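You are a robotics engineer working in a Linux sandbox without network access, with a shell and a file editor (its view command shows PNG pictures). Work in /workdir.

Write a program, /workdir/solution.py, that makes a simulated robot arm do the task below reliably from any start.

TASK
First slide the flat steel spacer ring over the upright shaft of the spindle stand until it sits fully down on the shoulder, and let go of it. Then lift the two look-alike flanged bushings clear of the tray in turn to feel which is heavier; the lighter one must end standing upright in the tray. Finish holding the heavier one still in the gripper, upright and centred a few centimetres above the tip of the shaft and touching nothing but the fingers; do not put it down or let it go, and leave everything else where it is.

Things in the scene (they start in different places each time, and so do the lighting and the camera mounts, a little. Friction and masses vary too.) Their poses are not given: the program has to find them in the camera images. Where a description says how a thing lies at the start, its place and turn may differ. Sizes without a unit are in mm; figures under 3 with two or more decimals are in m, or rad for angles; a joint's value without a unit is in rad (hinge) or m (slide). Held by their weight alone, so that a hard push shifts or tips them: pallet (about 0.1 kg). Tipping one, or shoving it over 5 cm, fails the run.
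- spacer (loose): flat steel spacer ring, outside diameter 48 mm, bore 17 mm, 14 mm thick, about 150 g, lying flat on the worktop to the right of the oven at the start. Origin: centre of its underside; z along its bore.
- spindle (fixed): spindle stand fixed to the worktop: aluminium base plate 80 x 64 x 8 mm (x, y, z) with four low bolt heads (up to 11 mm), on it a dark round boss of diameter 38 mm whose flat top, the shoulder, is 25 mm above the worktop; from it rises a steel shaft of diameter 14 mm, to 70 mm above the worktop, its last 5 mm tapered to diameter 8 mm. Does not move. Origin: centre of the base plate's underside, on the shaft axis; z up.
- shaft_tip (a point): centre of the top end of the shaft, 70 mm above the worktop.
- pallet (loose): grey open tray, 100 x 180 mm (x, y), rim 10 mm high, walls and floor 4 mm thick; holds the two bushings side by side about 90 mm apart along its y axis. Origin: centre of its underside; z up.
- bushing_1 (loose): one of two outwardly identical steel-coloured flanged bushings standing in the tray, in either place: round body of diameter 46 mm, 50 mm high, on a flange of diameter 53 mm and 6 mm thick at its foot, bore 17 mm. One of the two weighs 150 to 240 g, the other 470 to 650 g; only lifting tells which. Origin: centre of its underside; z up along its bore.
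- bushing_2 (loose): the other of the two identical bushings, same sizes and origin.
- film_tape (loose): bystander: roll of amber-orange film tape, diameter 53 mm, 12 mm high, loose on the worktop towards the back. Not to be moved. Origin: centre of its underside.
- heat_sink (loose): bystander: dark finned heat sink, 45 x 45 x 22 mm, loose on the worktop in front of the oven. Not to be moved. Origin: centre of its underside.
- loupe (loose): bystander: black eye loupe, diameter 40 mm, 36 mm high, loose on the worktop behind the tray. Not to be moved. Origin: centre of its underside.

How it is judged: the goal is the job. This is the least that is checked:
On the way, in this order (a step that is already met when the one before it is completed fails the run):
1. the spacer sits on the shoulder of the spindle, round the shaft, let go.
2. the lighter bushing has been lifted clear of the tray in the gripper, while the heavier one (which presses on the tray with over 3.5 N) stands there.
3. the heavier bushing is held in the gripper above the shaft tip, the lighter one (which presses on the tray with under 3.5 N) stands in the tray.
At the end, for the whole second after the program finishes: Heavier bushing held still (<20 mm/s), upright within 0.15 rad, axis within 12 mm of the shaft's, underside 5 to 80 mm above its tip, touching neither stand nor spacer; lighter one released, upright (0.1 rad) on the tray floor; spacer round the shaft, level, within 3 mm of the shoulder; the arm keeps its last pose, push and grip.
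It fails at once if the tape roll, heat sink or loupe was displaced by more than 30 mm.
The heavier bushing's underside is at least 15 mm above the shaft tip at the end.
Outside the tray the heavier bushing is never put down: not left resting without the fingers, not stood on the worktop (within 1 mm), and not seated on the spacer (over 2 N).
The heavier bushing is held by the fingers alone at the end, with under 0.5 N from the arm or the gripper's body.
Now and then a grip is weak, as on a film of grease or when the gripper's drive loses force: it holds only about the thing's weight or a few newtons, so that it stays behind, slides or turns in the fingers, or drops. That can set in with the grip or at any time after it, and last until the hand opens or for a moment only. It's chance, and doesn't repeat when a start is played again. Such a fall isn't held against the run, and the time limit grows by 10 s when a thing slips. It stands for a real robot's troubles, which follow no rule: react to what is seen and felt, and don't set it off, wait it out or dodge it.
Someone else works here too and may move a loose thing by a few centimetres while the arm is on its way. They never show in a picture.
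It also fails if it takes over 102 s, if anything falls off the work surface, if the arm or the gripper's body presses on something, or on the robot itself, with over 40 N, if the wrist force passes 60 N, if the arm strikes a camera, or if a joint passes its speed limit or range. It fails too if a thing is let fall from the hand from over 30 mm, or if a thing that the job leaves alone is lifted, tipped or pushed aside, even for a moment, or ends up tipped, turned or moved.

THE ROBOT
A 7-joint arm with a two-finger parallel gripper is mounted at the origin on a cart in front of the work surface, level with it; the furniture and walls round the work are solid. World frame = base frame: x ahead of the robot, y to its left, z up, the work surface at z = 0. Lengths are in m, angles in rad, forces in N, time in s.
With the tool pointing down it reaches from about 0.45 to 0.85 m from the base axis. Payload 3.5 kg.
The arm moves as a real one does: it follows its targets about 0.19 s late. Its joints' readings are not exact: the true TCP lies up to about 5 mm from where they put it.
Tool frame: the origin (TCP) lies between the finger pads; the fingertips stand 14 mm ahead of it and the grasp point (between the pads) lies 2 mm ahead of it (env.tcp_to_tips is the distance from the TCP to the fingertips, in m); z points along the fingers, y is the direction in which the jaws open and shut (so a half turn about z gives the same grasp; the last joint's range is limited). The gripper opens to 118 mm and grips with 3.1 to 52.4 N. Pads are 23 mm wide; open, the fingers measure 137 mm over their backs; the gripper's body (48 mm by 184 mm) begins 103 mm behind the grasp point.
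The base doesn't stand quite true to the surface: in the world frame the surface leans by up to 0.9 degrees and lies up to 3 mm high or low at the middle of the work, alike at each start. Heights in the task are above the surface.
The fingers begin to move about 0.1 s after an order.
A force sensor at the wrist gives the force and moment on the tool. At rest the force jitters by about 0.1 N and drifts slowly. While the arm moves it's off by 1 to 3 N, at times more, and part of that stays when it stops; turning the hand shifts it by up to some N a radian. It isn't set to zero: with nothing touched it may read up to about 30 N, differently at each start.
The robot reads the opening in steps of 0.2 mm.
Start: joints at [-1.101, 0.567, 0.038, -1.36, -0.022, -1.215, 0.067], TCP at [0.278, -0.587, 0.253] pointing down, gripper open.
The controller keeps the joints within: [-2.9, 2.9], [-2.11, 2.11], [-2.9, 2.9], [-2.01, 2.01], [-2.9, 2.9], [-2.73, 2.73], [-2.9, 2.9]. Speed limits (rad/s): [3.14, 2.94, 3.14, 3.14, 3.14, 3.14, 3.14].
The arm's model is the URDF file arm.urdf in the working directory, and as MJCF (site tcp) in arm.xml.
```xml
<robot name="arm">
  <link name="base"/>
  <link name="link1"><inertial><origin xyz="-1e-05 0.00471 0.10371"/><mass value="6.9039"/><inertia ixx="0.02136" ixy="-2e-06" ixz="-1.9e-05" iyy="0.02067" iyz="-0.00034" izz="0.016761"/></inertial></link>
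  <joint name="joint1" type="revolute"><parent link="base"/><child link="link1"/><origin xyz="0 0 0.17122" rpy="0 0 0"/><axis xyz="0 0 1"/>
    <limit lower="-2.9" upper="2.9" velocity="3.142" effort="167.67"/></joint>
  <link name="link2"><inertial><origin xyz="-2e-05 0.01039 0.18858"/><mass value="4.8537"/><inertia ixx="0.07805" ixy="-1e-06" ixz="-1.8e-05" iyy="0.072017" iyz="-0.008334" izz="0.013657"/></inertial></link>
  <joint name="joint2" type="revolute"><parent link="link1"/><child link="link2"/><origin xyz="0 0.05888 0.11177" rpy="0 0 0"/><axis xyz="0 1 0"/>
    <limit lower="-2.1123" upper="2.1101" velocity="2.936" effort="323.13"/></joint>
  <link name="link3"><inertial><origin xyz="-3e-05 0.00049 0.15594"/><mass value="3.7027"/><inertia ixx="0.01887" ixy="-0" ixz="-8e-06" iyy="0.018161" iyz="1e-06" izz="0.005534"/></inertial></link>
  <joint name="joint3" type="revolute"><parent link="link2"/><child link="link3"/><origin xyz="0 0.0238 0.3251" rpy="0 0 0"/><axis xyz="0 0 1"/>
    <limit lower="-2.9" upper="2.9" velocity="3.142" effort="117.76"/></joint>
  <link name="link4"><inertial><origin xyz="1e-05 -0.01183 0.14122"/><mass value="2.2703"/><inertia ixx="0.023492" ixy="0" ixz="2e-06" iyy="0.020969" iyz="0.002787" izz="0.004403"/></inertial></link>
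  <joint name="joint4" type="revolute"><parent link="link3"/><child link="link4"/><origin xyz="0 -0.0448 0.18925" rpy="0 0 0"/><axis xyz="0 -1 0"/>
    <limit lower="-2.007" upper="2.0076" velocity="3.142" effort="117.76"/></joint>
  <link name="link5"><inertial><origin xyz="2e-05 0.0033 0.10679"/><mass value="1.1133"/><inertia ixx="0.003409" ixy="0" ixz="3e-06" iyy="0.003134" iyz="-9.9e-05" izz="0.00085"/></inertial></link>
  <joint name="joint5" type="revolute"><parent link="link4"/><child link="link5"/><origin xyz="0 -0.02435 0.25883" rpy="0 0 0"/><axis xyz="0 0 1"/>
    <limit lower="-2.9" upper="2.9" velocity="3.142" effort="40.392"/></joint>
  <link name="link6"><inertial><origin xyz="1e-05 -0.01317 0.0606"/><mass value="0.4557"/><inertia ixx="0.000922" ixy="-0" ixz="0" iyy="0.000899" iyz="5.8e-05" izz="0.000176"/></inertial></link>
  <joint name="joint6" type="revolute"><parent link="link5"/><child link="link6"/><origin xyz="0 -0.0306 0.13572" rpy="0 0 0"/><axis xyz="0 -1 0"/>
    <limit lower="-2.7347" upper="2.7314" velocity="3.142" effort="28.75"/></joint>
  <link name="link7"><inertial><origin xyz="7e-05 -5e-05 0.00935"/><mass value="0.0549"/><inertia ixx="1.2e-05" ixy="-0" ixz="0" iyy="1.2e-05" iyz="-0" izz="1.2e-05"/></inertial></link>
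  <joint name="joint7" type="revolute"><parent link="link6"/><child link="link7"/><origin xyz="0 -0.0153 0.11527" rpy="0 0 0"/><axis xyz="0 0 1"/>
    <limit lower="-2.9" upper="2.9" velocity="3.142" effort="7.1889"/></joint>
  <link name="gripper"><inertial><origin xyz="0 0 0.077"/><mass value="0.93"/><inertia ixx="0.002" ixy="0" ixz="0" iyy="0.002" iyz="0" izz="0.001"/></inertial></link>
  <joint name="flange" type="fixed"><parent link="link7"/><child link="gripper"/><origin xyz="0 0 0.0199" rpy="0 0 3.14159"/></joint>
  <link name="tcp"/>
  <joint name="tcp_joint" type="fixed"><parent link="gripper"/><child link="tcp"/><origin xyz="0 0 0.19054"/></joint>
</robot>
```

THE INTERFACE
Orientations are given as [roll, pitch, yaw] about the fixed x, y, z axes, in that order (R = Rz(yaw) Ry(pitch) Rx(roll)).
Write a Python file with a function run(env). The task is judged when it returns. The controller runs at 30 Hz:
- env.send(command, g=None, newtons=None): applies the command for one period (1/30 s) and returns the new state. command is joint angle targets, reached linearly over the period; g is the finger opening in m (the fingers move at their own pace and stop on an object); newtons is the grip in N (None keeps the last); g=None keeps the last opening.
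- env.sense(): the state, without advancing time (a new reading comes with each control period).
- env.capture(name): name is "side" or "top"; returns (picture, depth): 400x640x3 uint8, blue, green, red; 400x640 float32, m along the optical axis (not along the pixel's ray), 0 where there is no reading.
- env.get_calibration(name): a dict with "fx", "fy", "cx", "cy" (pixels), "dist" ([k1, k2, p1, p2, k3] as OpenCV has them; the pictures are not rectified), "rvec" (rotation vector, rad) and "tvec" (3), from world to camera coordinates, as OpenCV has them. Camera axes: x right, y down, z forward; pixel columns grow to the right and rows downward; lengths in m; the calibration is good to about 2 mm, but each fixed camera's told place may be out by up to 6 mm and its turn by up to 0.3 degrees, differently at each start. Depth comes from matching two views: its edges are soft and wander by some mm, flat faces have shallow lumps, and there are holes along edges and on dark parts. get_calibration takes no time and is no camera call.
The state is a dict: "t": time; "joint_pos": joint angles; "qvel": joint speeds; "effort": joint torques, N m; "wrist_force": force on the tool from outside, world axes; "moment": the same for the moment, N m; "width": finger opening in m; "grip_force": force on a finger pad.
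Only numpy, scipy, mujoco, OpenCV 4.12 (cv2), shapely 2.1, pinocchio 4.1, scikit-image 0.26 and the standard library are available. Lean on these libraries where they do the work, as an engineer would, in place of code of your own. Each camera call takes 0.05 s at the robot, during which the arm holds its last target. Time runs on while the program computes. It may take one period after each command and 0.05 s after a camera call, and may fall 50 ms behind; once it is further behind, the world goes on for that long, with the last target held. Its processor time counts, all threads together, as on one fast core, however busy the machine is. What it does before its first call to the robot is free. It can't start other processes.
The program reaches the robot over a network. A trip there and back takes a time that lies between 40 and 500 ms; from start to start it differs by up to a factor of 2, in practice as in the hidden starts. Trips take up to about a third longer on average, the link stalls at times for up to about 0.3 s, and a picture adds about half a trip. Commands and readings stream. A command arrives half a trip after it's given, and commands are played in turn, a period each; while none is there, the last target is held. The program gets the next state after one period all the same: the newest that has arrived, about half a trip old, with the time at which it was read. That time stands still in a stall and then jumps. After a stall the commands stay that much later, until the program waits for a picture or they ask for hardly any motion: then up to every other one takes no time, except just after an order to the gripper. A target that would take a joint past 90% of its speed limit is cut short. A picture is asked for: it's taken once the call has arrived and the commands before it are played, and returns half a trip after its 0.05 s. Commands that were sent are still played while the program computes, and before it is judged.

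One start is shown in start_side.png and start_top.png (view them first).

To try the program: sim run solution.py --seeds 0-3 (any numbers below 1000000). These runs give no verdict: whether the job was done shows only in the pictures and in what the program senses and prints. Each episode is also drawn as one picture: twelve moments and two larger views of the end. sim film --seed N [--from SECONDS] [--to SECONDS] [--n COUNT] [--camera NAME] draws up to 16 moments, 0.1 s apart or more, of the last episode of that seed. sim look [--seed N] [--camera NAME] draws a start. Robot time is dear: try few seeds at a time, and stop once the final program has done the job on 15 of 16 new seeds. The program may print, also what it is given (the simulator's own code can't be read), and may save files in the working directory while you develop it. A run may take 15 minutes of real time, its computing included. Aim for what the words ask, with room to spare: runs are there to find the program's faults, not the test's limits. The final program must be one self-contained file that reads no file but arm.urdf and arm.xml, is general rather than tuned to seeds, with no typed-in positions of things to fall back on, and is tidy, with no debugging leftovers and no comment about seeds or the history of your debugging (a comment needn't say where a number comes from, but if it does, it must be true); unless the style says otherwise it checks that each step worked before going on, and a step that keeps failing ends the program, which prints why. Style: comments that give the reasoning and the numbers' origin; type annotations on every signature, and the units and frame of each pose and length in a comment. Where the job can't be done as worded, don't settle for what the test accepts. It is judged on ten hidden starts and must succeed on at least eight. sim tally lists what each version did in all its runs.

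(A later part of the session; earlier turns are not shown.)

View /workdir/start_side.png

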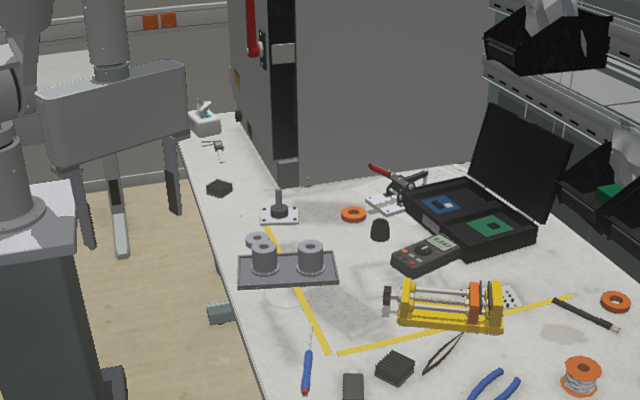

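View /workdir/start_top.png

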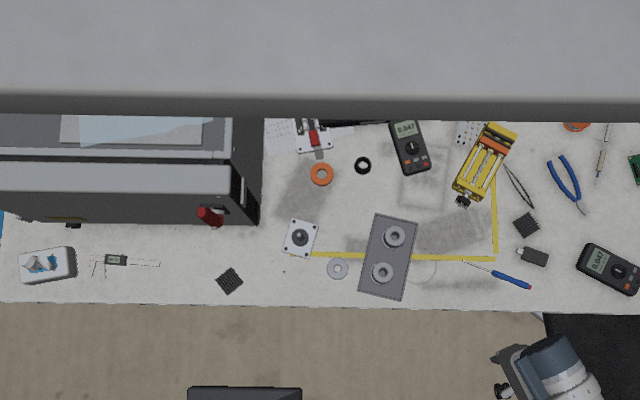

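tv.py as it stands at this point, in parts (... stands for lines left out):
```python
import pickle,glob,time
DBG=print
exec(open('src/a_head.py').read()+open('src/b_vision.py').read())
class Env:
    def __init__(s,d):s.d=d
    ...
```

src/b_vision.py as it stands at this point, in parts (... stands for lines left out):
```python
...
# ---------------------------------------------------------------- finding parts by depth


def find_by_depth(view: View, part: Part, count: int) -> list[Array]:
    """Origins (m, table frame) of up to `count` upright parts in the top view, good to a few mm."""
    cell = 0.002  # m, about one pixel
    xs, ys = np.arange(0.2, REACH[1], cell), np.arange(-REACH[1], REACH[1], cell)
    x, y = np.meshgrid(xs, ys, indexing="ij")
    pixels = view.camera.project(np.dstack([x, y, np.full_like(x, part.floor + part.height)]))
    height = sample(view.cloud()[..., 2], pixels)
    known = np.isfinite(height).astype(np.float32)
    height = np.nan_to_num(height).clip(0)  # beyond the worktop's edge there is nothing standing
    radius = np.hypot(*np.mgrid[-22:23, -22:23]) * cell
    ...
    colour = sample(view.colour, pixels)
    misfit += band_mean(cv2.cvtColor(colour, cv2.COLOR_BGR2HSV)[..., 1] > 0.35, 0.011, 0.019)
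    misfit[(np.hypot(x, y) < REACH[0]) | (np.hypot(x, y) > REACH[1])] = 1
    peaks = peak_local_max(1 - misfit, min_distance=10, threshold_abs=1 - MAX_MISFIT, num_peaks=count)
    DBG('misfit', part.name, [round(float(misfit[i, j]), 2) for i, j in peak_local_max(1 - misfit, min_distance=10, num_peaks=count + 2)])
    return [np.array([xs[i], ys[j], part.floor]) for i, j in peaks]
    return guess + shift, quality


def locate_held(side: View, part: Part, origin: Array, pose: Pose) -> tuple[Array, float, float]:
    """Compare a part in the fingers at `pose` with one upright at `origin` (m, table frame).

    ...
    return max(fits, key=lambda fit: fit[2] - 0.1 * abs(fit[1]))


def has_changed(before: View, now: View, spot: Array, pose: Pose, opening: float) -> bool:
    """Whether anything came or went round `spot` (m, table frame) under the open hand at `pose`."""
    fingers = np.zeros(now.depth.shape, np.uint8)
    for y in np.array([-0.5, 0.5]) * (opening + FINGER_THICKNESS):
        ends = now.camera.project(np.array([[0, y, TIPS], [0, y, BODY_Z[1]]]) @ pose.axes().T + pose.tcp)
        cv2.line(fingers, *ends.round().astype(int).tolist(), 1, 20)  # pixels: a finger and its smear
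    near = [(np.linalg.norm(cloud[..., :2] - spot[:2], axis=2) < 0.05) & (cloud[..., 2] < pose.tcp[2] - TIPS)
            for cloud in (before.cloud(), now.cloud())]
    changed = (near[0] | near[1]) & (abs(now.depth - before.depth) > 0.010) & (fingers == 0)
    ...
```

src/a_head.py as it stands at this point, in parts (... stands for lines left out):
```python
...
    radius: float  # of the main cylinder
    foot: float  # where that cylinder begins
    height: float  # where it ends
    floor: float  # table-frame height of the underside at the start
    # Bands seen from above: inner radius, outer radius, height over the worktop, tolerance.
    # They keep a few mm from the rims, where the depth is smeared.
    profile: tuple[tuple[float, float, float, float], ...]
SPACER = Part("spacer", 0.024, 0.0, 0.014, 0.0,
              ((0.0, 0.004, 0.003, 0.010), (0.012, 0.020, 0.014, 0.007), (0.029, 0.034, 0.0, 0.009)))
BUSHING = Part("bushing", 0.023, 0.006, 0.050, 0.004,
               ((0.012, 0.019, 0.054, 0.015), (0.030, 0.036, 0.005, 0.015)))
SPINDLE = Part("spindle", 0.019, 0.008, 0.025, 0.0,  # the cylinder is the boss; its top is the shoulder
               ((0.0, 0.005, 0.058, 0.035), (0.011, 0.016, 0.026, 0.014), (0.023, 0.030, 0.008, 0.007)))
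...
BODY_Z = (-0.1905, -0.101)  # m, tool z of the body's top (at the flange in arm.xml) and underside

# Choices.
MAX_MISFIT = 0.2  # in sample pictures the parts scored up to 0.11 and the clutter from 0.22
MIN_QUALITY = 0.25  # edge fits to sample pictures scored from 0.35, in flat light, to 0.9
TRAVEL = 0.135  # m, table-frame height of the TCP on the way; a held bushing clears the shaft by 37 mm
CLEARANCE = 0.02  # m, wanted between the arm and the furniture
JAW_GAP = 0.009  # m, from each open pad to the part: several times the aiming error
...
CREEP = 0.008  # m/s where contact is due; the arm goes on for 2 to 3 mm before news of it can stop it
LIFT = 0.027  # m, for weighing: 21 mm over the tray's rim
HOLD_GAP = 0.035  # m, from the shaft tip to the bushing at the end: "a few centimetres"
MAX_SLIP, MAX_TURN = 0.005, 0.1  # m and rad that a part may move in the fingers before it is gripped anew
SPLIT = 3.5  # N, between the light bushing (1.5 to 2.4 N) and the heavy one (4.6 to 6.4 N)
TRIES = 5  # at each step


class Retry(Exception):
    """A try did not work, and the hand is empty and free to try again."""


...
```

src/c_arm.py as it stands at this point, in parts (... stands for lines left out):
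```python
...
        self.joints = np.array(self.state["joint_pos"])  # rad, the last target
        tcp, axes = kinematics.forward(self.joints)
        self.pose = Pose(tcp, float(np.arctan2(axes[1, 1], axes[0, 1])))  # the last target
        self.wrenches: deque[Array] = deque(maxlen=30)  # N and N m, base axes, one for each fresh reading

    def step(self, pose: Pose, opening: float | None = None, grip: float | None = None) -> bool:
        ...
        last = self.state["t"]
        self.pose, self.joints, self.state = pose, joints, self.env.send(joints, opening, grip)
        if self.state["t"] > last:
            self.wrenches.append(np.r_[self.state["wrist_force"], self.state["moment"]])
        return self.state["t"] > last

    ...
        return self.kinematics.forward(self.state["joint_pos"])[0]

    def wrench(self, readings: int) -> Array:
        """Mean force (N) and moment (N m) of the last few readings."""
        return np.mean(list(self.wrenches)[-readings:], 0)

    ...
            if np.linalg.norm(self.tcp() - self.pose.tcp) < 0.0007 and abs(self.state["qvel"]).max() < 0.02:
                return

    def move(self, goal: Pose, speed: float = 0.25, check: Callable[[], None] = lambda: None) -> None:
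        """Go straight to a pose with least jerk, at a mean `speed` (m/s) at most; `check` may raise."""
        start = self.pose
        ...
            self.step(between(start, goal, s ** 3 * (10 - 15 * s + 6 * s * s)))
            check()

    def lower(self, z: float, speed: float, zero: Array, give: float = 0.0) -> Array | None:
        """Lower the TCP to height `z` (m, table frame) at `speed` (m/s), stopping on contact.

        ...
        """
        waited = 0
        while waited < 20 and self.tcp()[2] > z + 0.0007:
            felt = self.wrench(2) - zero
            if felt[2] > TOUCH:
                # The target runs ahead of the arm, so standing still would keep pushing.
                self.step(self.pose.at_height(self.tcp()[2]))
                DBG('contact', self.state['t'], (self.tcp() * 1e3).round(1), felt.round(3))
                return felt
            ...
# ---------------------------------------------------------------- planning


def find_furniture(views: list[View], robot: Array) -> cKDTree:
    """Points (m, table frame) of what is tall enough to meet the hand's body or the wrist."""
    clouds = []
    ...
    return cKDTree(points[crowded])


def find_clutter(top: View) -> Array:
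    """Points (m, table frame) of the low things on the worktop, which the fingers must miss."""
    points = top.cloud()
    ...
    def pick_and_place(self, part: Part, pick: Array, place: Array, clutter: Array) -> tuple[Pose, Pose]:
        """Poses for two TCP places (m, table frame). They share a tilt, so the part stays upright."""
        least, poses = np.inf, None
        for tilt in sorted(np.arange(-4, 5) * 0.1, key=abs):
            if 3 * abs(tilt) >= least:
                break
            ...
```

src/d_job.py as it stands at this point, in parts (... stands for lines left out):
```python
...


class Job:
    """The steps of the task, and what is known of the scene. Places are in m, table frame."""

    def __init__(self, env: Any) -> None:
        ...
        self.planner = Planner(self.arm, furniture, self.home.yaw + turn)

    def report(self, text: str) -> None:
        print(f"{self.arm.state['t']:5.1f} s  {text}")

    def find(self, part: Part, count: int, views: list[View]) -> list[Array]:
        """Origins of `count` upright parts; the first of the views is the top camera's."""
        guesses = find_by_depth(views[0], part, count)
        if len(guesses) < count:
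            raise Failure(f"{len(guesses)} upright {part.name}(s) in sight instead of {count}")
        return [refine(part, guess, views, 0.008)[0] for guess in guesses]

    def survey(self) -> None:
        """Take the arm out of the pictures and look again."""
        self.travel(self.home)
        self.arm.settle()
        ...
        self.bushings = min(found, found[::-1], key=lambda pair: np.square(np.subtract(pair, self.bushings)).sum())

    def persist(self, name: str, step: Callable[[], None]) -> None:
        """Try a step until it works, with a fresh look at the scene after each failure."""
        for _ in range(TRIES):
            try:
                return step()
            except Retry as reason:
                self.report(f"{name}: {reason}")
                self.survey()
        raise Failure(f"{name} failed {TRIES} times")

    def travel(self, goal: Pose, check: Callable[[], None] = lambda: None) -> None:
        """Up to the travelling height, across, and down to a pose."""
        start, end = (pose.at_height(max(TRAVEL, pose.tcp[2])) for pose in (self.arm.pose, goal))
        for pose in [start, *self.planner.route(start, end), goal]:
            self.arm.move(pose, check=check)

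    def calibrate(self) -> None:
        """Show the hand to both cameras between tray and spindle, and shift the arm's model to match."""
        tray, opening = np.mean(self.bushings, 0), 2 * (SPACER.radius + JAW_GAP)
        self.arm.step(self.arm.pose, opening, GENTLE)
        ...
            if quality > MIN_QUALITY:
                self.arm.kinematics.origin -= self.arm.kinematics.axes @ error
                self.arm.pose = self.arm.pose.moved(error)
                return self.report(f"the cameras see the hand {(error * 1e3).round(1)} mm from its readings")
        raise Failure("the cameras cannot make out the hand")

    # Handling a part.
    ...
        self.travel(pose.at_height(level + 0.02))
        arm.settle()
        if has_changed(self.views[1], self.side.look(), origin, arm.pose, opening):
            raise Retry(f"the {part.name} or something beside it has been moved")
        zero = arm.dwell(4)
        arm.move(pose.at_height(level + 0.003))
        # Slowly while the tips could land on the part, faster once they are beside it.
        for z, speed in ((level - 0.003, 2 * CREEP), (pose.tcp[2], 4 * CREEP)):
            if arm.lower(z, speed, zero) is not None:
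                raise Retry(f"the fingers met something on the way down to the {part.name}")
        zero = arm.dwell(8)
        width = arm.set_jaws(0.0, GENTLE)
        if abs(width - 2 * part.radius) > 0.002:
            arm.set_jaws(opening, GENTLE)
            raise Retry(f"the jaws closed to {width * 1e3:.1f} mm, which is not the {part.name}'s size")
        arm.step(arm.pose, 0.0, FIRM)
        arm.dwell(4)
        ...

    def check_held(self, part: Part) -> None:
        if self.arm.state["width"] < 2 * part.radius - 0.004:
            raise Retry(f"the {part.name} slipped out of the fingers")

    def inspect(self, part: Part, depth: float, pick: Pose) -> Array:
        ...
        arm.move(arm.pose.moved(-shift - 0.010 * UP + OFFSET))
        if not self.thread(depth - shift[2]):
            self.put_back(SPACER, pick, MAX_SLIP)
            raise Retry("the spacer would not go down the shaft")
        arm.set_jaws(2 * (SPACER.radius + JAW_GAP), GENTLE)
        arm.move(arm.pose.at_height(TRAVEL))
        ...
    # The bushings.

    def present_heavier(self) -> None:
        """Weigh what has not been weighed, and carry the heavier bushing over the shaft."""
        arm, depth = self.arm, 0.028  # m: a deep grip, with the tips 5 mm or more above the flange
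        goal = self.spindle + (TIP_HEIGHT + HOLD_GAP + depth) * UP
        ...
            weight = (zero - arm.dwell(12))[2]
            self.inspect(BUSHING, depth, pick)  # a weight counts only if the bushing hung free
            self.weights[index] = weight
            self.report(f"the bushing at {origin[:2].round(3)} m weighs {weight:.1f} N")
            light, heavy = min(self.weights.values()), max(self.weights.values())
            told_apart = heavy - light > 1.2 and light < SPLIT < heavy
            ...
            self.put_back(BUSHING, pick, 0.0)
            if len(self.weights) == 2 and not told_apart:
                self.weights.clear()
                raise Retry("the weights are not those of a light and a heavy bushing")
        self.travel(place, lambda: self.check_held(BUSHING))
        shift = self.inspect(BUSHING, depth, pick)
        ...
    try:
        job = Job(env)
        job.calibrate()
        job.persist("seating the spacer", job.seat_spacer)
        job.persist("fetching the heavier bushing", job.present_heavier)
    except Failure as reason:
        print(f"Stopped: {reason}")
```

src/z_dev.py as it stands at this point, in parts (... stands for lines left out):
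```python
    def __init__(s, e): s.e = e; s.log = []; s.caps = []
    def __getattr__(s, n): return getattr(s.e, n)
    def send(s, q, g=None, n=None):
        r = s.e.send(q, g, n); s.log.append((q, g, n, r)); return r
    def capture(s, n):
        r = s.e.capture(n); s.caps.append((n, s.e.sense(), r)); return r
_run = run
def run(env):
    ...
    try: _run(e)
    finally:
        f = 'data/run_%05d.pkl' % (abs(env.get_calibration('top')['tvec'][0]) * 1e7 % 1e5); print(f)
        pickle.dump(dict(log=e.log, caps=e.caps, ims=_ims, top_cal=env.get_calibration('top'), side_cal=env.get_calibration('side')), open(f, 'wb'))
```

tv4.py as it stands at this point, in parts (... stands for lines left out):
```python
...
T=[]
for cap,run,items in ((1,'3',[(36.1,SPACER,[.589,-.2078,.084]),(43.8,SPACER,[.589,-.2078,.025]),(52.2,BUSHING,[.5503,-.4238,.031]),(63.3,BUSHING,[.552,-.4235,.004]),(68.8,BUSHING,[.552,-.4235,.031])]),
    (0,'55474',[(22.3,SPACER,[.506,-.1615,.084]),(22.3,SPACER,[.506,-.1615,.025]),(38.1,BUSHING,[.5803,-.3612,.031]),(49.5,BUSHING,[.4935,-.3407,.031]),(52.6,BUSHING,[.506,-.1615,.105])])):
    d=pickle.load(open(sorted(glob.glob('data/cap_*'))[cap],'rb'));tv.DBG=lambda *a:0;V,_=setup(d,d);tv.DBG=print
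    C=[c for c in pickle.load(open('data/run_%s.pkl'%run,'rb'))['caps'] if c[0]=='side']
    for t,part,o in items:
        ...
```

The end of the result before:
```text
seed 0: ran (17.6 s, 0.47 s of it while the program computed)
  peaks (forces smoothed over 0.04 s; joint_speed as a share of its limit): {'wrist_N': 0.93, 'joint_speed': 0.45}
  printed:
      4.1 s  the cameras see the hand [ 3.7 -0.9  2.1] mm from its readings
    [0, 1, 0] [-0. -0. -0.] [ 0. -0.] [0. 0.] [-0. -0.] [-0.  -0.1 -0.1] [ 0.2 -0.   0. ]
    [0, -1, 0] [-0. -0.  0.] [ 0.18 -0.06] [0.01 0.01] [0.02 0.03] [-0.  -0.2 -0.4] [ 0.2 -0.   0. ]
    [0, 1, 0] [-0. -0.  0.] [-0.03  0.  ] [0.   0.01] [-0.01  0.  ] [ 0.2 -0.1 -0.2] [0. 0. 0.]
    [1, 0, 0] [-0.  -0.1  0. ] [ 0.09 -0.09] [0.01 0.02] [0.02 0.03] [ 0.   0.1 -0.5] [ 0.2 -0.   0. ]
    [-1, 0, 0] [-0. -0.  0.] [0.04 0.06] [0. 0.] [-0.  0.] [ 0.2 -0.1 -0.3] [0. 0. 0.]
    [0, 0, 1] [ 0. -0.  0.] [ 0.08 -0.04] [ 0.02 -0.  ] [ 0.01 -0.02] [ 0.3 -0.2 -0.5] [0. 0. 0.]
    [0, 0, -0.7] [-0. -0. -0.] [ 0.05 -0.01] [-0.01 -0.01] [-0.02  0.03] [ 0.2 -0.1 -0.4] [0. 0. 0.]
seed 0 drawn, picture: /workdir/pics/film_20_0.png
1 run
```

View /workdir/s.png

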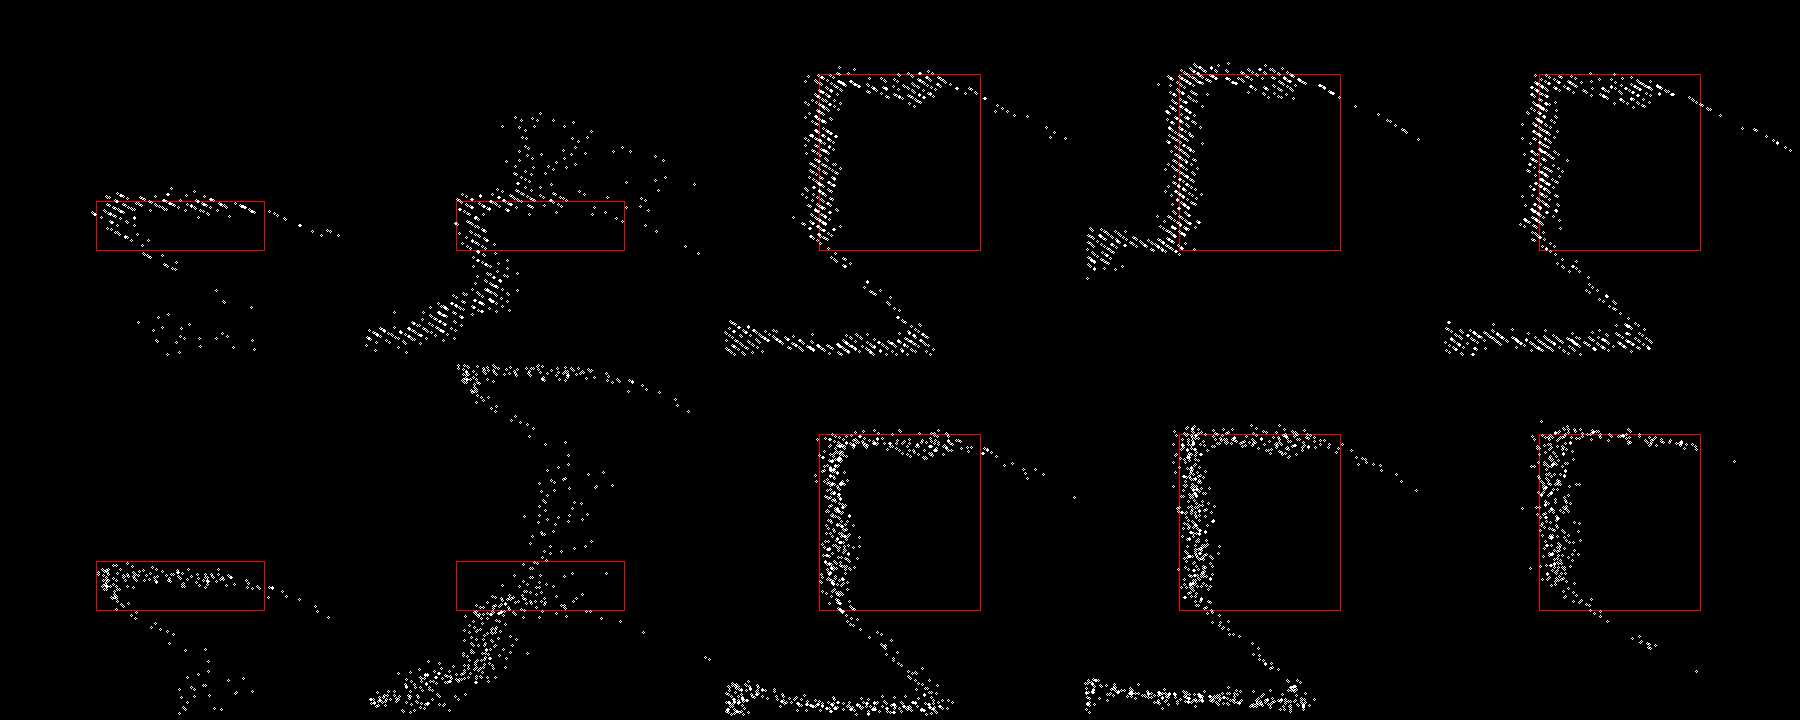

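```bash
cd /workdir; python - <<'E'
def sub(s,a,b,new):
    i=s.index(a);j=s.index(b,i);return s[:i]+new+s[j:]
s=open('src/b_vision.py').read()
s=sub(s,"def locate_held","def has_changed",'''# ---------------------------------------------------------------- checks by depth
# The hand's own shadow spoils the colour edges under it, but not the depth.


def section(side: View, origin: Array) -> Array:
    """Points of an upright slice through `origin` (m, table frame): m beyond it and m above it."""
    away = (origin - side.camera.eye) * [1, 1, 0]
    away /= np.linalg.norm(away)
    points = (side.cloud().reshape(-1, 3) - origin) @ np.c_[away, np.cross(UP, away), UP]
    return points[(abs(points) < [0.04, 0.012, 0.07]).all(1)][:, ::2]


def measure_slip(side: View, part: Part, origin: Array) -> tuple[float, float]:
    """How far a part has sunk (m) and leans (rad) from standing upright at `origin` (m, table frame)."""
    points = section(side, origin + part.height / 2 * UP).astype(np.float32)
    grid = np.meshgrid(np.arange(-0.008, 0.0081, 0.002), np.arange(-0.006, 0.8 * part.height, 0.0015),
                       np.arange(-0.48, 0.49, 0.04))
    away, sag, lean = (values.reshape(-1, 1).astype(np.float32) for values in grid)
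    x, z = points[:, 0] - away, points[:, 1] + sag
    x, z = x * np.cos(lean) - z * np.sin(lean), x * np.sin(lean) + z * np.cos(lean)
    # The camera sees the near wall and the top; the top's far rim is smeared into the background.
    to_wall = (x + part.radius) ** 2 + (abs(z) - part.height / 2).clip(0) ** 2
    to_top = (z - part.height / 2) ** 2 + (x - x.clip(-part.radius, part.radius / 2)) ** 2
    best = np.argmax(np.exp(-np.minimum(to_wall, to_top) / 0.004 ** 2).sum(1))
    DBG('slip', part.name, len(points), round(away[best, 0] * 1e3), round(sag[best, 0] * 1e3), round(float(lean[best, 0]), 2))
    return float(sag[best, 0]), float(lean[best, 0])


def is_seated(side: View, spindle: Array) -> bool:
    """Whether the spacer's near top rim shows where it would on the spindle at `spindle` (m, table frame)."""
    x, z = section(side, spindle + (SPINDLE.height + SPACER.height) * UP).T
    rim = (x > -SPACER.radius - 0.004) & (x < -0.012) & (abs(z) < 0.005)  # about 50 pixels, or none
    DBG('seated', rim.sum())
    return bool(rim.sum() >= 12)


''')
s=s.replace("axis=2) < 0.05)","axis=2) < 0.046)").replace("area > 40","area > 25")
s=sub(s,"def find_by_depth","    cell = 0.002",'''def find_by_depth(view: View, part: Part, count: int, ground: Array | None) -> list[Array]:
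    """Origins (m, table frame) of up to `count` upright parts in the top view, good to a few mm.

    `ground` is each pixel's height (m) without the loose parts, once that is known. With it the
    clutter drops out, and a part that has fallen on something else is found as well.
    """
''')
s=s.replace("    height = sample(view.cloud()[..., 2], pixels)\n","    surface = view.cloud()[..., 2]\n    height = sample(surface - (part.floor if ground is None else ground), pixels)\n")
s=sub(s,"    peaks = peak_local_max","\n\n# ------",'''    limit = 0.2 if ground is None else 0.3  # in sample pictures parts scored up to 0.11, clutter from 0.22
    DBG('misfit', part.name, [round(float(misfit[i, j]), 2) for i, j in peak_local_max(1 - misfit, min_distance=10, num_peaks=count + 2)])
    origins, tops, eye = [], sample(surface, pixels), view.camera.eye
    for i, j in peak_local_max(1 - misfit, min_distance=15, threshold_abs=1 - limit, num_peaks=count):
        ring = abs(np.hypot(x - xs[i], y - ys[j]) - 0.016) < 0.003
        floor = max(0.0, np.nanmedian(tops[ring]) - part.height)
        if ground is None or abs(floor - part.floor) < 0.003:  # no more than the depth's lumps
            floor = part.floor
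        ray = np.array([xs[i], ys[j], part.floor + part.height]) - eye
        origins.append(eye + ray * (floor + part.height - eye[2]) / ray[2] - part.height * UP)
    return origins


def bare_ground(view: View, loose: list[tuple[Part, Array]]) -> Array:
    """Height (m, table frame) of each pixel of the top view, with the parts at these origins left out."""
    cloud = np.nan_to_num(view.cloud())
    ground = cloud[..., 2].clip(0).astype(np.float32)
    for part, origin in loose:
        centre = view.camera.project(origin + part.height / 2 * UP).round().astype(int).tolist()
        cv2.circle(ground, centre, 14, part.floor, -1)  # pixels, about 30 mm: the part and its smear
    return ground
''')
open('src/b_vision.py','w').write(s)

s=open('src/a_head.py').read()
s=s.replace("MAX_MISFIT = 0.2  # in sample pictures the parts scored up to 0.11 and the clutter from 0.22\n","")
s=s.replace("MIN_QUALITY = 0.25  # edge fits to sample pictures scored from 0.35, in flat light, to 0.9\n","")
s=s.replace("(0.012, 0.019, 0.054, 0.015), (0.030, 0.036, 0.005, 0.015)","(0.012, 0.019, 0.050, 0.020), (0.030, 0.036, 0.0, 0.015)").replace("height over the worktop, tolerance","height, tolerance")
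s=sub(s,"MAX_SLIP, MAX_TURN","SPLIT","MAX_SAG = 0.008  # m that a part may slide in the fingers; the depth tells it to about 3 mm\n")
s=s.replace("    floor: float  # table-frame height of the underside at the start\n","    floor: float  # table-frame height of the underside at the start\n")
open('src/a_head.py','w').write(s)

s=open('src/c_arm.py').read()
s=s.replace("speed: float = 0.25,","speed: float = 0.3,")
s=s.replace("give: float = 0.0) -> Array | None:","give: float = 0.0,\n              check: Callable[[], None] = lambda: None) -> Array | None:")
s=s.replace("            felt = self.wrench(2) - zero\n","            check()\n            felt = self.wrench(2) - zero\n").replace("self.pose.at_height(self.tcp()[2]))","self.pose.at_height(self.tcp()[2] + 0.0005))")
s=sub(s,"def find_furniture","def find_clutter",'''def find_furniture(top: View, side: View, robot: Array) -> cKDTree:
    """Points (m, table frame) of what is tall enough to meet the hand's body or the wrist."""
    clouds, cell = [], 0.008
    for view in (top, side):
        # Pixels on a step in depth float between the two surfaces.
        step = cv2.morphologyEx(np.nan_to_num(view.depth), cv2.MORPH_GRADIENT, np.ones((3, 3), np.uint8))
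        points = view.cloud()[step < 0.025]
        reach = np.hypot(points[:, 0], points[:, 1])
        tall = (points[:, 2] > TIP_HEIGHT + 0.015) & (points[:, 2] < 0.6)  # the wrist works under 0.6 m
        points = np.unique((points[tall & (reach > REACH[0]) & (reach < 1)] / cell).round(), axis=0) * cell
        points = points[cKDTree(robot).query(points)[0] > 0.15]  # not the robot's own hand and wrist
        clouds.append(points[cKDTree(points).query(points, k=6)[0][:, -1] < 2 * cell])  # nor lone specks
    # What the top camera sees is taken as solid all the way down.
    below = (clouds[0] - np.arange(0, 0.6, 2 * cell)[:, None, None] * UP).reshape(-1, 3)
    return cKDTree(np.vstack([below[below[:, 2] > TIP_HEIGHT], clouds[1]]))


''')
s=s.replace("np.arange(-4, 5) * 0.1","np.arange(-5, 6) * 0.1")
open('src/c_arm.py','w').write(s)
E
cat > src/d_job.py <<'E'
# ---------------------------------------------------------------- the job


def jaw_opening(part: Part) -> float:
    """Opening (m) at which the fingers pass a part."""
    return 2 * (part.radius + JAW_GAP)


class Job:
    """The steps of the task, and what is known of the scene. Places are in m, table frame."""

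    def __init__(self, env: Any) -> None:
        kinematics = Kinematics()
        self.top, self.side = Camera(env, "top"), Camera(env, "side")
        self.views = [self.top.look(2), self.side.look(2)]  # the last ones with the arm out of the way
        # Levelling each camera on the worktop as it sees it removes its errors of height and lean.
        planes = [fit_worktop(view) for view in self.views]
        for view, plane in zip(self.views, planes):
            view.camera.level(plane_axes(plane), plane[2] * UP)
        plane = np.mean(planes, 0)
        kinematics.axes, kinematics.origin = plane_axes(plane), plane[2] * UP

        self.ground: Array | None = None
        marks = [(part, origin) for part, count in ((SPINDLE, 1), (SPACER, 1), (BUSHING, 2))
                 for origin in self.find(part, count, self.views[:1])]
        # Each camera may be out by 6 mm, and by 7 mm more through its turn: 26 mm between the two.
        self.side.eye += np.median([origin - refine(part, origin, self.views[1:], 0.026)[0]
                                    for part, origin in marks], 0)
        self.spindle, _, *self.bushings = (refine(part, origin, self.views, 0.004)[0] for part, origin in marks)
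        self.ground = bare_ground(self.views[0], marks[1:])
        self.weights: dict[int, float] = {}  # N, by index in self.bushings
        self.rests: dict[Part, Array] = {}  # where a part stood before it was first carried off

        self.arm = Arm(env, kinematics)
        self.home = self.arm.pose  # hides nothing from either camera
        sight = self.spindle - self.side.eye
        turn = (np.arctan2(sight[1], sight[0]) - self.home.yaw) % np.pi - np.pi / 2
        furniture = find_furniture(*self.views, kinematics.skeleton(self.arm.joints))
        self.planner = Planner(self.arm, furniture, self.home.yaw + turn)

    def report(self, text: str) -> None:
        print(f"{self.arm.state['t']:5.1f} s  {text}")

    def find(self, part: Part, count: int, views: list[View]) -> list[Array]:
        """Origins of `count` upright parts; the first of the views is the top camera's."""
        guesses = find_by_depth(views[0], part, count, self.ground)
        if len(guesses) < count:
            raise Failure(f"{len(guesses)} upright {part.name}(s) in sight instead of {count}")
        return [refine(part, guess, views, 0.008)[0] for guess in guesses]

    def survey(self) -> None:
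        """Take the arm out of the pictures and look again."""
        self.arm.set_jaws(jaw_opening(SPACER), GENTLE)
        self.travel(self.home)
        self.arm.settle()
        self.views = [self.top.look(2), self.side.look(2)]
        found = self.find(BUSHING, 2, self.views)
        # They look alike, but one at least is still close to where it was.
        self.bushings = min(found, found[::-1],
                            key=lambda pair: np.linalg.norm(np.subtract(pair, self.bushings), axis=1).min())

    def persist(self, name: str, step: Callable[[], None]) -> None:
        """Try a step until it works, with a fresh look at the scene after each failure."""
        for attempt in range(TRIES):
            if attempt:
                self.survey()
            try:
                return step()
            except Retry as reason:
                self.report(f"{name}: {reason}")
        raise Failure(f"{name} failed {TRIES} times")

    def travel(self, goal: Pose, check: Callable[[], None] = lambda: None) -> None:
        """Up to the travelling height, across, and down to a pose."""
        start, end = (pose.at_height(max(TRAVEL, pose.tcp[2])) for pose in (self.arm.pose, goal))
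        for pose in [start, *self.planner.route(start, end), goal]:
            self.arm.move(pose, check=check)

    def calibrate(self) -> None:
        """Show the hand to both cameras between tray and spindle, and shift the arm's model to match."""
        arm, tray = self.arm, np.mean(self.bushings, 0)
        arm.step(arm.pose, jaw_opening(SPACER), GENTLE)
        for share in (0.4, 0.2, 0.0, -0.2, -0.4):
            pose = Pose(tray + share * (self.spindle - tray), self.planner.open_yaw)
            pose = pose.at_height(TIP_HEIGHT + 0.03)  # low, with the bright worktop behind the fingers
            if self.planner.clearance([pose, pose.at_height(TRAVEL)]) < CLEARANCE:
                continue
            self.travel(pose)
            arm.settle()
            top, side = self.top.look(), self.side.look()
            arm.dwell(1)
            error, quality = locate_hand(top, side, replace(pose, tcp=arm.tcp()), arm.state["width"])
            if quality > 0.4:  # true fits scored from 0.5 in sample pictures
                arm.kinematics.origin -= arm.kinematics.axes @ error
                arm.pose = arm.pose.moved(error)
                return self.report(f"the cameras see the hand {(error * 1e3).round(1)} mm from its readings")
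        raise Failure("the cameras cannot make out the hand")

    # Handling a part. `depth` is always how far (m) its underside lies below the TCP.

    def grasp(self, part: Part, origin: Array, pose: Pose) -> Array:
        """Grip the part at `origin` with the hand at `pose`; returns the empty hand's force reading (N)."""
        arm, opening = self.arm, jaw_opening(part)
        level = origin[2] + part.height + pose.reach_below()  # TCP height with the tips at the part's top
        arm.step(arm.pose, opening, GENTLE)
        self.travel(pose.at_height(level + 0.02))
        arm.settle()
        if has_changed(self.views[1], self.side.look(), origin, arm.pose, opening):
            raise Retry(f"the {part.name} or something beside it has been moved")
        zero = arm.dwell(4)
        arm.move(pose.at_height(level + 0.004))
        # Slowly while the tips could land on the part or on the ground, faster in between.
        for z, speed in ((level - 0.003, 1.5 * CREEP), (pose.tcp[2] + 0.005, 5 * CREEP), (pose.tcp[2], 2 * CREEP)):
            if arm.lower(z, speed, zero) is not None:
                raise Retry(f"the fingers met something on the way down to the {part.name}")
        zero = arm.dwell(8)
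        for _ in range(3):
            # A gentle grip centres the part without knocking it.
            width = arm.set_jaws(0.0, GENTLE)
            if abs(width - 2 * part.radius) > 0.0035:
                raise Retry(f"the jaws closed to {width * 1e3:.1f} mm, which is not the {part.name}'s size")
            arm.set_jaws(0.0, FIRM)
            if self.grip_is_firm():
                return zero
            self.report(f"the grip on the {part.name} is only {arm.state['grip_force']:.0f} N; gripping anew")
            arm.set_jaws(opening, GENTLE)
        raise Retry(f"the grip on the {part.name} stays weak")

    def grip_is_firm(self) -> bool:
        return self.arm.state["grip_force"] > 0.7 * FIRM

    def check_held(self, part: Part) -> None:
        if self.arm.state["width"] < 2 * part.radius - 0.006:
            raise Retry(f"the {part.name} slipped out of the fingers")

    def inspect(self, part: Part, depth: float, max_lean: float, rest: Array) -> float:
        """Look at the held part and return how far it has sunk in the fingers (m).

        One that has slid far, or leans by over `max_lean` (rad), is put down at `rest` for a new grip.
        """
        arm = self.arm
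        arm.settle()
        sag, lean = measure_slip(self.side.look(2), part, arm.pose.tcp - depth * UP)
        if abs(np.sin(arm.pose.yaw - self.planner.open_yaw)) > 0.7:
            lean = 0.0  # a finger hides the wall, and the part could only turn across the view
        arm.dwell(1)
        self.check_held(part)
        if sag > MAX_SAG or abs(lean) > max_lean:
            self.put_down(part, depth, rest, max(sag, 0.0) + part.radius * abs(lean) + 0.003)
            raise Retry(f"the {part.name} slid {sag * 1e3:.0f} mm and turned {lean:.2f} rad in the fingers")
        return sag

    def put_down(self, part: Part, depth: float, rest: Array, sag: float) -> None:
        """Stand the held part at `rest` and let go; it may hang up to `sag` (m) lower than it was gripped."""
        arm, tcp = self.arm, rest + depth * UP
        if np.linalg.norm((arm.pose.tcp - tcp)[:2]) > 0.002:
            cost, pose = self.planner.best_yaw(tcp, arm.pose.tilt, part, find_clutter(self.views[0]))
            if np.isinf(cost):
                raise Failure(f"there is no room to put the {part.name} down")
            self.travel(pose.moved((sag + 0.02) * UP), lambda: self.check_held(part))
            arm.settle()
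        arm.step(arm.pose, 0.0, GENTLE)
        zero = arm.dwell(4)
        if arm.lower(tcp[2] + sag + 0.003, 3 * CREEP, zero) is None:
            arm.lower(tcp[2] - 0.002, CREEP, zero)
        arm.dwell(3)
        arm.set_jaws(jaw_opening(part), GENTLE)

    # The spacer.

    def seat_spacer(self) -> None:
        if is_seated(self.views[1], self.spindle):
            return self.report("the spacer has slid down to the shoulder")
        arm, origin = self.arm, self.find(SPACER, 1, self.views)[0]
        spare = 0.003  # m, from the fingertips down to the spacer's underside
        pick, place = self.planner.pick_and_place(SPACER, origin + (TIPS + spare) * UP,
                                                  self.spindle + (SPINDLE.height + TIPS + spare) * UP,
                                                  find_clutter(self.views[0]))
        depth = pick.reach_below() + spare
        self.grasp(SPACER, origin, pick.at_height(origin[2] + depth))
        rest = self.rests.setdefault(SPACER, origin)
        self.travel(place.at_height(TIP_HEIGHT + depth + 0.016), lambda: self.check_held(SPACER))
        sag = self.inspect(SPACER, depth, 0.3, rest)  # the play takes 0.2 rad; the depth is out by 0.1
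        arm.move(place.at_height(TIP_HEIGHT + depth + max(sag, 0.0) + 0.003).moved(OFFSET))
        if not self.thread(depth):
            self.put_down(SPACER, depth, rest, MAX_SAG)
            raise Retry("the spacer would not go down the shaft")
        arm.set_jaws(jaw_opening(SPACER), GENTLE)
        arm.move(arm.pose.at_height(TRAVEL))
        if not is_seated(self.side.look(2), self.spindle):
            raise Retry("the spacer is not to be seen on the shoulder")
        self.report("the spacer sits on the shoulder")

    def thread(self, depth: float) -> bool:
        """Slide the held spacer down the shaft by feel; True once it is at the shoulder."""
        arm, aim = self.arm, self.arm.pose
        # The taper catches a bore up to 4.5 mm off, so a ring of six more aims covers 9 mm. The first
        # two lie along the pads, where the jaws do not centre the spacer.
        bearings = aim.yaw + np.radians([90, 270, 210, 150, 30, 330])
        aims = [aim.moved(0.006 * np.array([np.cos(b), np.sin(b), 0])) for b in bearings]
        stages = ((TIP_HEIGHT - TAPER - 0.003, CREEP, FIRM),  # so that the tip cannot turn the spacer
                  (SPINDLE.height + 0.004, 3 * CREEP, GENTLE),
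                  (SPINDLE.height - 0.004, CREEP, GENTLE))  # underside's height (m), m/s, grip (N)
        arm.settle()
        zero = arm.dwell(6)
        for _ in range(14):
            for z, speed, grip in stages:
                arm.step(arm.pose, 0.0, grip)
                felt = arm.lower(z + depth, speed, zero, 0.001, lambda: self.check_held(SPACER))
                if felt is not None:
                    break
            DBG('thread', ((arm.tcp() - aim.tcp) * 1e3).round(1)[:2], 'underside', round((arm.tcp()[2] - depth) * 1e3, 1))
            if felt is None or arm.tcp()[2] - depth < SPINDLE.height + MAX_SAG + 0.003:
                return True
            push = np.linalg.norm(felt[:2])
            if push > 0.4 * felt[2]:  # the taper pushes the bore towards the shaft's axis
                arm.move(arm.pose.moved(np.r_[0.0015 * felt[:2] / push, 0.0005]))
            elif aims:  # the flat of the tip gives no hint
                clear = max(aim.tcp[2], arm.pose.tcp[2] + 0.002)
                arm.move(arm.pose.at_height(clear))
                arm.settle()
                arm.move(aims.pop(0).at_height(clear))
            else:
                break
            arm.settle()
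        return False

    # The bushings.

    def present_heavier(self) -> None:
        """Weigh what has not been weighed, and carry the heavier bushing over the shaft."""
        arm, depth = self.arm, 0.028  # a deep grip, with the tips 4 mm or more above the flange
        goal = self.spindle + (TIP_HEIGHT + HOLD_GAP + depth) * UP
        while True:
            unknown = [index for index in (0, 1) if index not in self.weights]
            index = unknown[0] if unknown else self.heavier()
            origin = self.bushings[index]
            rest = self.rests.get(BUSHING, origin)  # in the tray, even after a fall elsewhere
            pick, place = self.planner.pick_and_place(BUSHING, origin + depth * UP, goal, find_clutter(self.views[0]))
            zero = self.grasp(BUSHING, origin, pick)
            arm.move(pick.moved(LIFT * UP), 0.04)
            sag = self.inspect(BUSHING, depth, 0.14, rest)  # a weight counts only if the bushing hangs free
            if unknown:
                weight = (zero - arm.dwell(10))[2]
                if not self.grip_is_firm() or weight < 0.7:  # N, half the least that one can weigh
                    self.put_down(BUSHING, depth, rest, MAX_SAG)
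                    raise Retry("the grip gave way during the weighing")
                self.weights[index] = weight
                self.report(f"the bushing at {origin[:2].round(3)} m weighs {weight:.1f} N")
            if index == self.heavier():
                break
            self.put_down(BUSHING, depth, rest, max(sag, 0.0))
            sag, lean = measure_slip(self.side.look(), BUSHING, rest)
            if len(self.weights) == 2 and self.heavier() is None:
                self.weights.clear()
                raise Retry("the weights are not those of a light and a heavy bushing")
            if sag > MAX_SAG or abs(lean) > 0.2:
                raise Retry("the bushing does not seem to stand where it was put")

        self.rests[BUSHING] = rest
        self.travel(place, lambda: self.check_held(BUSHING))
        sag = self.inspect(BUSHING, depth, 0.14, rest)
        if not self.grip_is_firm():
            self.put_down(BUSHING, depth, rest, MAX_SAG)
            raise Retry("the grip on the bushing has gone weak")
        self.report(f"holding the heavier bushing {(HOLD_GAP - sag) * 1e3:.0f} mm above the shaft tip")

    def heavier(self) -> int | None:
        """Index of the heavier bushing, once both are weighed and clearly differ."""
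        if len(self.weights) < 2 or abs(self.weights[0] - self.weights[1]) < MIN_DIFFERENCE:
            return None
        return max(self.weights, key=self.weights.get)


def run(env: Any) -> None:
    try:
        job = Job(env)
        job.calibrate()
        job.persist("seating the spacer", job.seat_spacer)
        job.persist("fetching the heavier bushing", job.present_heavier)
    except Failure as reason:
        print(f"Stopped: {reason}")
E
python - <<'E'
import re
s=open('src/a_head.py').read()
s=re.sub(r"SPLIT = .*\n","MIN_DIFFERENCE = 1.5  # N, to trust two weighings: the bushings differ by 2.3 N (230 g) or more\n",s)
s=s.replace('A try did not work, and the hand is empty and free to try again.','A try did not work; nothing hangs in the hand, so it may open and try again.')
open('src/a_head.py','w').write(s)
s=open('src/c_arm.py').read()
s=s.replace('np.r_[self.state["wrist_force"], self.state["moment"]]','np.array(self.state["wrist_force"])').replace("wrenches","forces").replace("# N and N m, base axes","# N, base axes").replace("Mean force (N) and moment (N m) of","Mean wrist force (N, base axes) of").replace("(N, N m)","(N)").replace("wrench","force").replace("`zero` is the force with","`zero` is the force reading with")
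open('src/c_arm.py','w').write(s)
s=open('src/z_dev.py').read()
s=s.replace("s.log.append((q, g, n, r)); return r","s.log.append((q, g, n, r))\n        if r['t'] > 95: raise Failure('dev time')\n        return r").replace("s.e.sense(), r))","s.e.sense(), (r[0], r[1].astype('f2'))))").replace("caps=e.caps","caps=e.caps[:44]")
open('src/z_dev.py','w').write(s)
E
cat src/*.py > dev.py
cat > tp.py <<'E'
import dev,pickle,glob,time
from dev import *
dev.DBG=lambda *a:0
class Env:
    def __init__(s,d):s.d=d;s.i=0
    def get_calibration(s,n):return s.d[n+'_cal']
    def capture(s,n):s.i+=1;return s.d[n][s.i%2]
    def sense(s):return dict(t=0,joint_pos=np.array([-1.101, 0.567, 0.038, -1.36, -0.022, -1.215, 0.067]))
ims=[]
for f in sorted(glob.glob('data/cap_*')):
    t=time.process_time();j=Job(Env(pickle.load(open(f,'rb'))));t1=time.process_time()
    o=j.find(SPACER,1,j.views)[0];c=find_clutter(j.views[0])
    a,b=j.planner.pick_and_place(SPACER,o+.017*UP,j.spindle+.042*UP,c);w=j.planner.route(a.at_height(TRAVEL),b.at_height(TRAVEL))
    print(o.round(4),j.spindle.round(3),np.round([a.yaw-j.planner.open_yaw,b.yaw-j.planner.open_yaw,a.tilt],2),len(w),is_seated(j.views[1],j.spindle),np.round([measure_slip(j.views[1],p,x) for p,x in((SPACER,o),(BUSHING,j.bushings[0]),(BUSHING,j.bushings[1]))],3).ravel(),round(t1-t,1),round(time.process_time()-t1,1))
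    P=j.planner.furniture.data;im=np.zeros((250,400),'u1');np.maximum.at(im,(((1-P[:,0])*250).astype(int).clip(0,249),((.6-P[:,1])*250).astype(int).clip(0,399)),(80+P[:,2]*290).astype('u1'));ims.append(im)
cv2.imwrite('d.png',np.vstack([np.hstack(ims[k:k+4]) for k in(0,4,8)]))
for x in np.arange(.70,.44,-.03):
    r=[]
    for y in np.arange(-.04,-.26,-.03):
        try:
            a,b=j.planner.pick_and_place(SPACER,np.array([x,y,.017]),np.array([.62,-.18,.042]),c[:0]);w=j.planner.route(a.at_height(TRAVEL),b.at_height(TRAVEL));w2=j.planner.route(a.at_height(TRAVEL),j.home)
            r.append('%4.1f/%4.1f/%2d/%d%d'%(a.yaw-j.planner.open_yaw,a.tilt,j.planner.clearance([a,a.at_height(TRAVEL)])*1e3,len(w),len(w2)))
        except Failure as e:r.append(str(e)[9:24])
    print('%.2f'%x,*r)
E
python tp.py
```

View /workdir/d.png

```text
[ 0.6025 -0.149   0.    ] [ 0.506 -0.162 -0.   ] [ 0.   0.  -0.3] 1 False [ 0.002 -0.     0.002  0.04   0.003  0.12 ] 1.5 1.7
[ 0.5288 -0.1225  0.    ] [ 0.589 -0.208 -0.   ] [ 0.   0.  -0.4] 1 False [0.003 0.08  0.002 0.04  0.002 0.04 ] 1.2 2.0
[ 0.57   -0.1912  0.    ] [ 0.681 -0.16  -0.   ] [ 0.   0.  -0.3] 1 False [ 0.004 -0.     0.004  0.04   0.004  0.12 ] 1.4 2.0
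[ 0.576 -0.235  0.   ] [ 0.465 -0.195 -0.   ] [ 0.   0.  -0.1] 1 False [ 0.003  0.04   0.002  0.08   0.002 -0.   ] 1.5 1.6
[ 0.5457 -0.196   0.    ] [ 0.648 -0.24  -0.   ] [ 0.   0.  -0.2] 1 False [0.003 0.04  0.002 0.12  0.004 0.08 ] 1.4 1.7
[ 0.587 -0.292  0.   ] [ 0.499 -0.177 -0.   ] [ 0.   0.  -0.1] 1 False [ 0.003 -0.    -0.002  0.08   0.003  0.12 ] 1.3 1.6
[ 0.5525 -0.2057  0.    ] [ 0.487 -0.069 -0.   ] [ 0.   0.  -0.5] 1 False [0.003 0.04  0.003 0.12  0.002 0.08 ] 1.3 1.9
[ 0.539 -0.287  0.   ] [ 0.482 -0.126 -0.   ] [ 0.   0.  -0.2] 1 False [0.002 0.04  0.003 0.08  0.004 0.12 ] 1.2 1.4
[ 0.5433 -0.2813  0.    ] [ 0.531 -0.133 -0.   ] [ 0.   0.  -0.3] 1 False [0.002 0.12  0.003 0.08  0.003 0.12 ] 1.4 1.5
[ 0.6382 -0.3162  0.    ] [ 0.461 -0.243 -0.   ] [0. 0. 0.] 1 False [0.004 0.08  0.003 0.08  0.002 0.08 ] 1.3 1.3
[ 0.6022 -0.193   0.    ] [ 0.497 -0.146 -0.   ] [ 0.   0.  -0.2] 2 False [0.002 0.08  0.002 0.08  0.003 0.04 ] 1.4 1.7
[ 0.4662 -0.2775  0.    ] [ 0.511 -0.174 -0.   ] [ 0.   0.  -0.2] 1 False [-0.     0.04   0.002  0.12   0.003  0.08 ] 1.3 1.5
[ 0.6002 -0.1398  0.    ] [ 0.477 -0.146 -0.   ] [ 0.   0.  -0.4] 1 False [0.004 0.04  0.002 0.08  0.003 0.04 ] 1.4 1.9
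0.70 no room for the no room for the  0.2/-0.5/11/11  0.2/-0.4/20/11  0.4/-0.3/15/11 -0.6/-0.4/20/11 -0.4/-0.3/20/11  0.0/-0.3/20/11
0.67 no room for the no room for the  0.2/-0.5/11/11  0.2/-0.4/20/11  0.4/-0.3/20/11 -0.4/-0.3/20/11 -0.2/-0.3/20/11  0.0/-0.3/20/11
0.64 no room for the no room for the  0.2/-0.5/11/11  0.0/-0.4/20/11  0.0/-0.3/20/11  0.0/-0.3/20/11  0.0/-0.3/20/11  0.0/-0.3/20/11
0.61 no room for the no room for the  0.2/-0.5/11/11  0.0/-0.4/20/11  0.0/-0.3/20/11  0.0/-0.3/20/11  0.0/-0.3/20/11  0.0/-0.3/20/11
0.58 no room for the no room for the  0.0/-0.5/12/11  0.0/-0.4/20/11  0.0/-0.3/20/11  0.0/-0.3/20/11  0.0/-0.3/20/11  0.0/-0.3/20/11
0.55 no room for the -0.6/-0.4/ 5/11 -0.2/-0.5/20/11  0.0/-0.4/20/11  0.0/-0.3/20/11  0.0/-0.3/20/11  0.0/-0.3/20/11  0.0/-0.3/20/11
0.52 no room for the -0.2/-0.5/ 7/11 -0.2/-0.4/20/11 -0.2/-0.3/20/11  0.0/-0.3/20/11  0.0/-0.3/20/11  0.0/-0.3/20/11  0.0/-0.3/20/11
0.49 no room for the  0.0/-0.5/ 6/11  0.0/-0.4/20/11  0.0/-0.3/20/11  0.0/-0.3/20/11  0.0/-0.3/20/11  0.0/-0.3/20/11  0.0/-0.3/20/11
0.46 no free way to   0.2/-0.5/16/21  0.2/-0.3/19/21  0.2/-0.3/20/11  0.0/-0.3/20/11  0.0/-0.3/20/11  0.0/-0.3/20/11  0.0/-0.3/20/11
```

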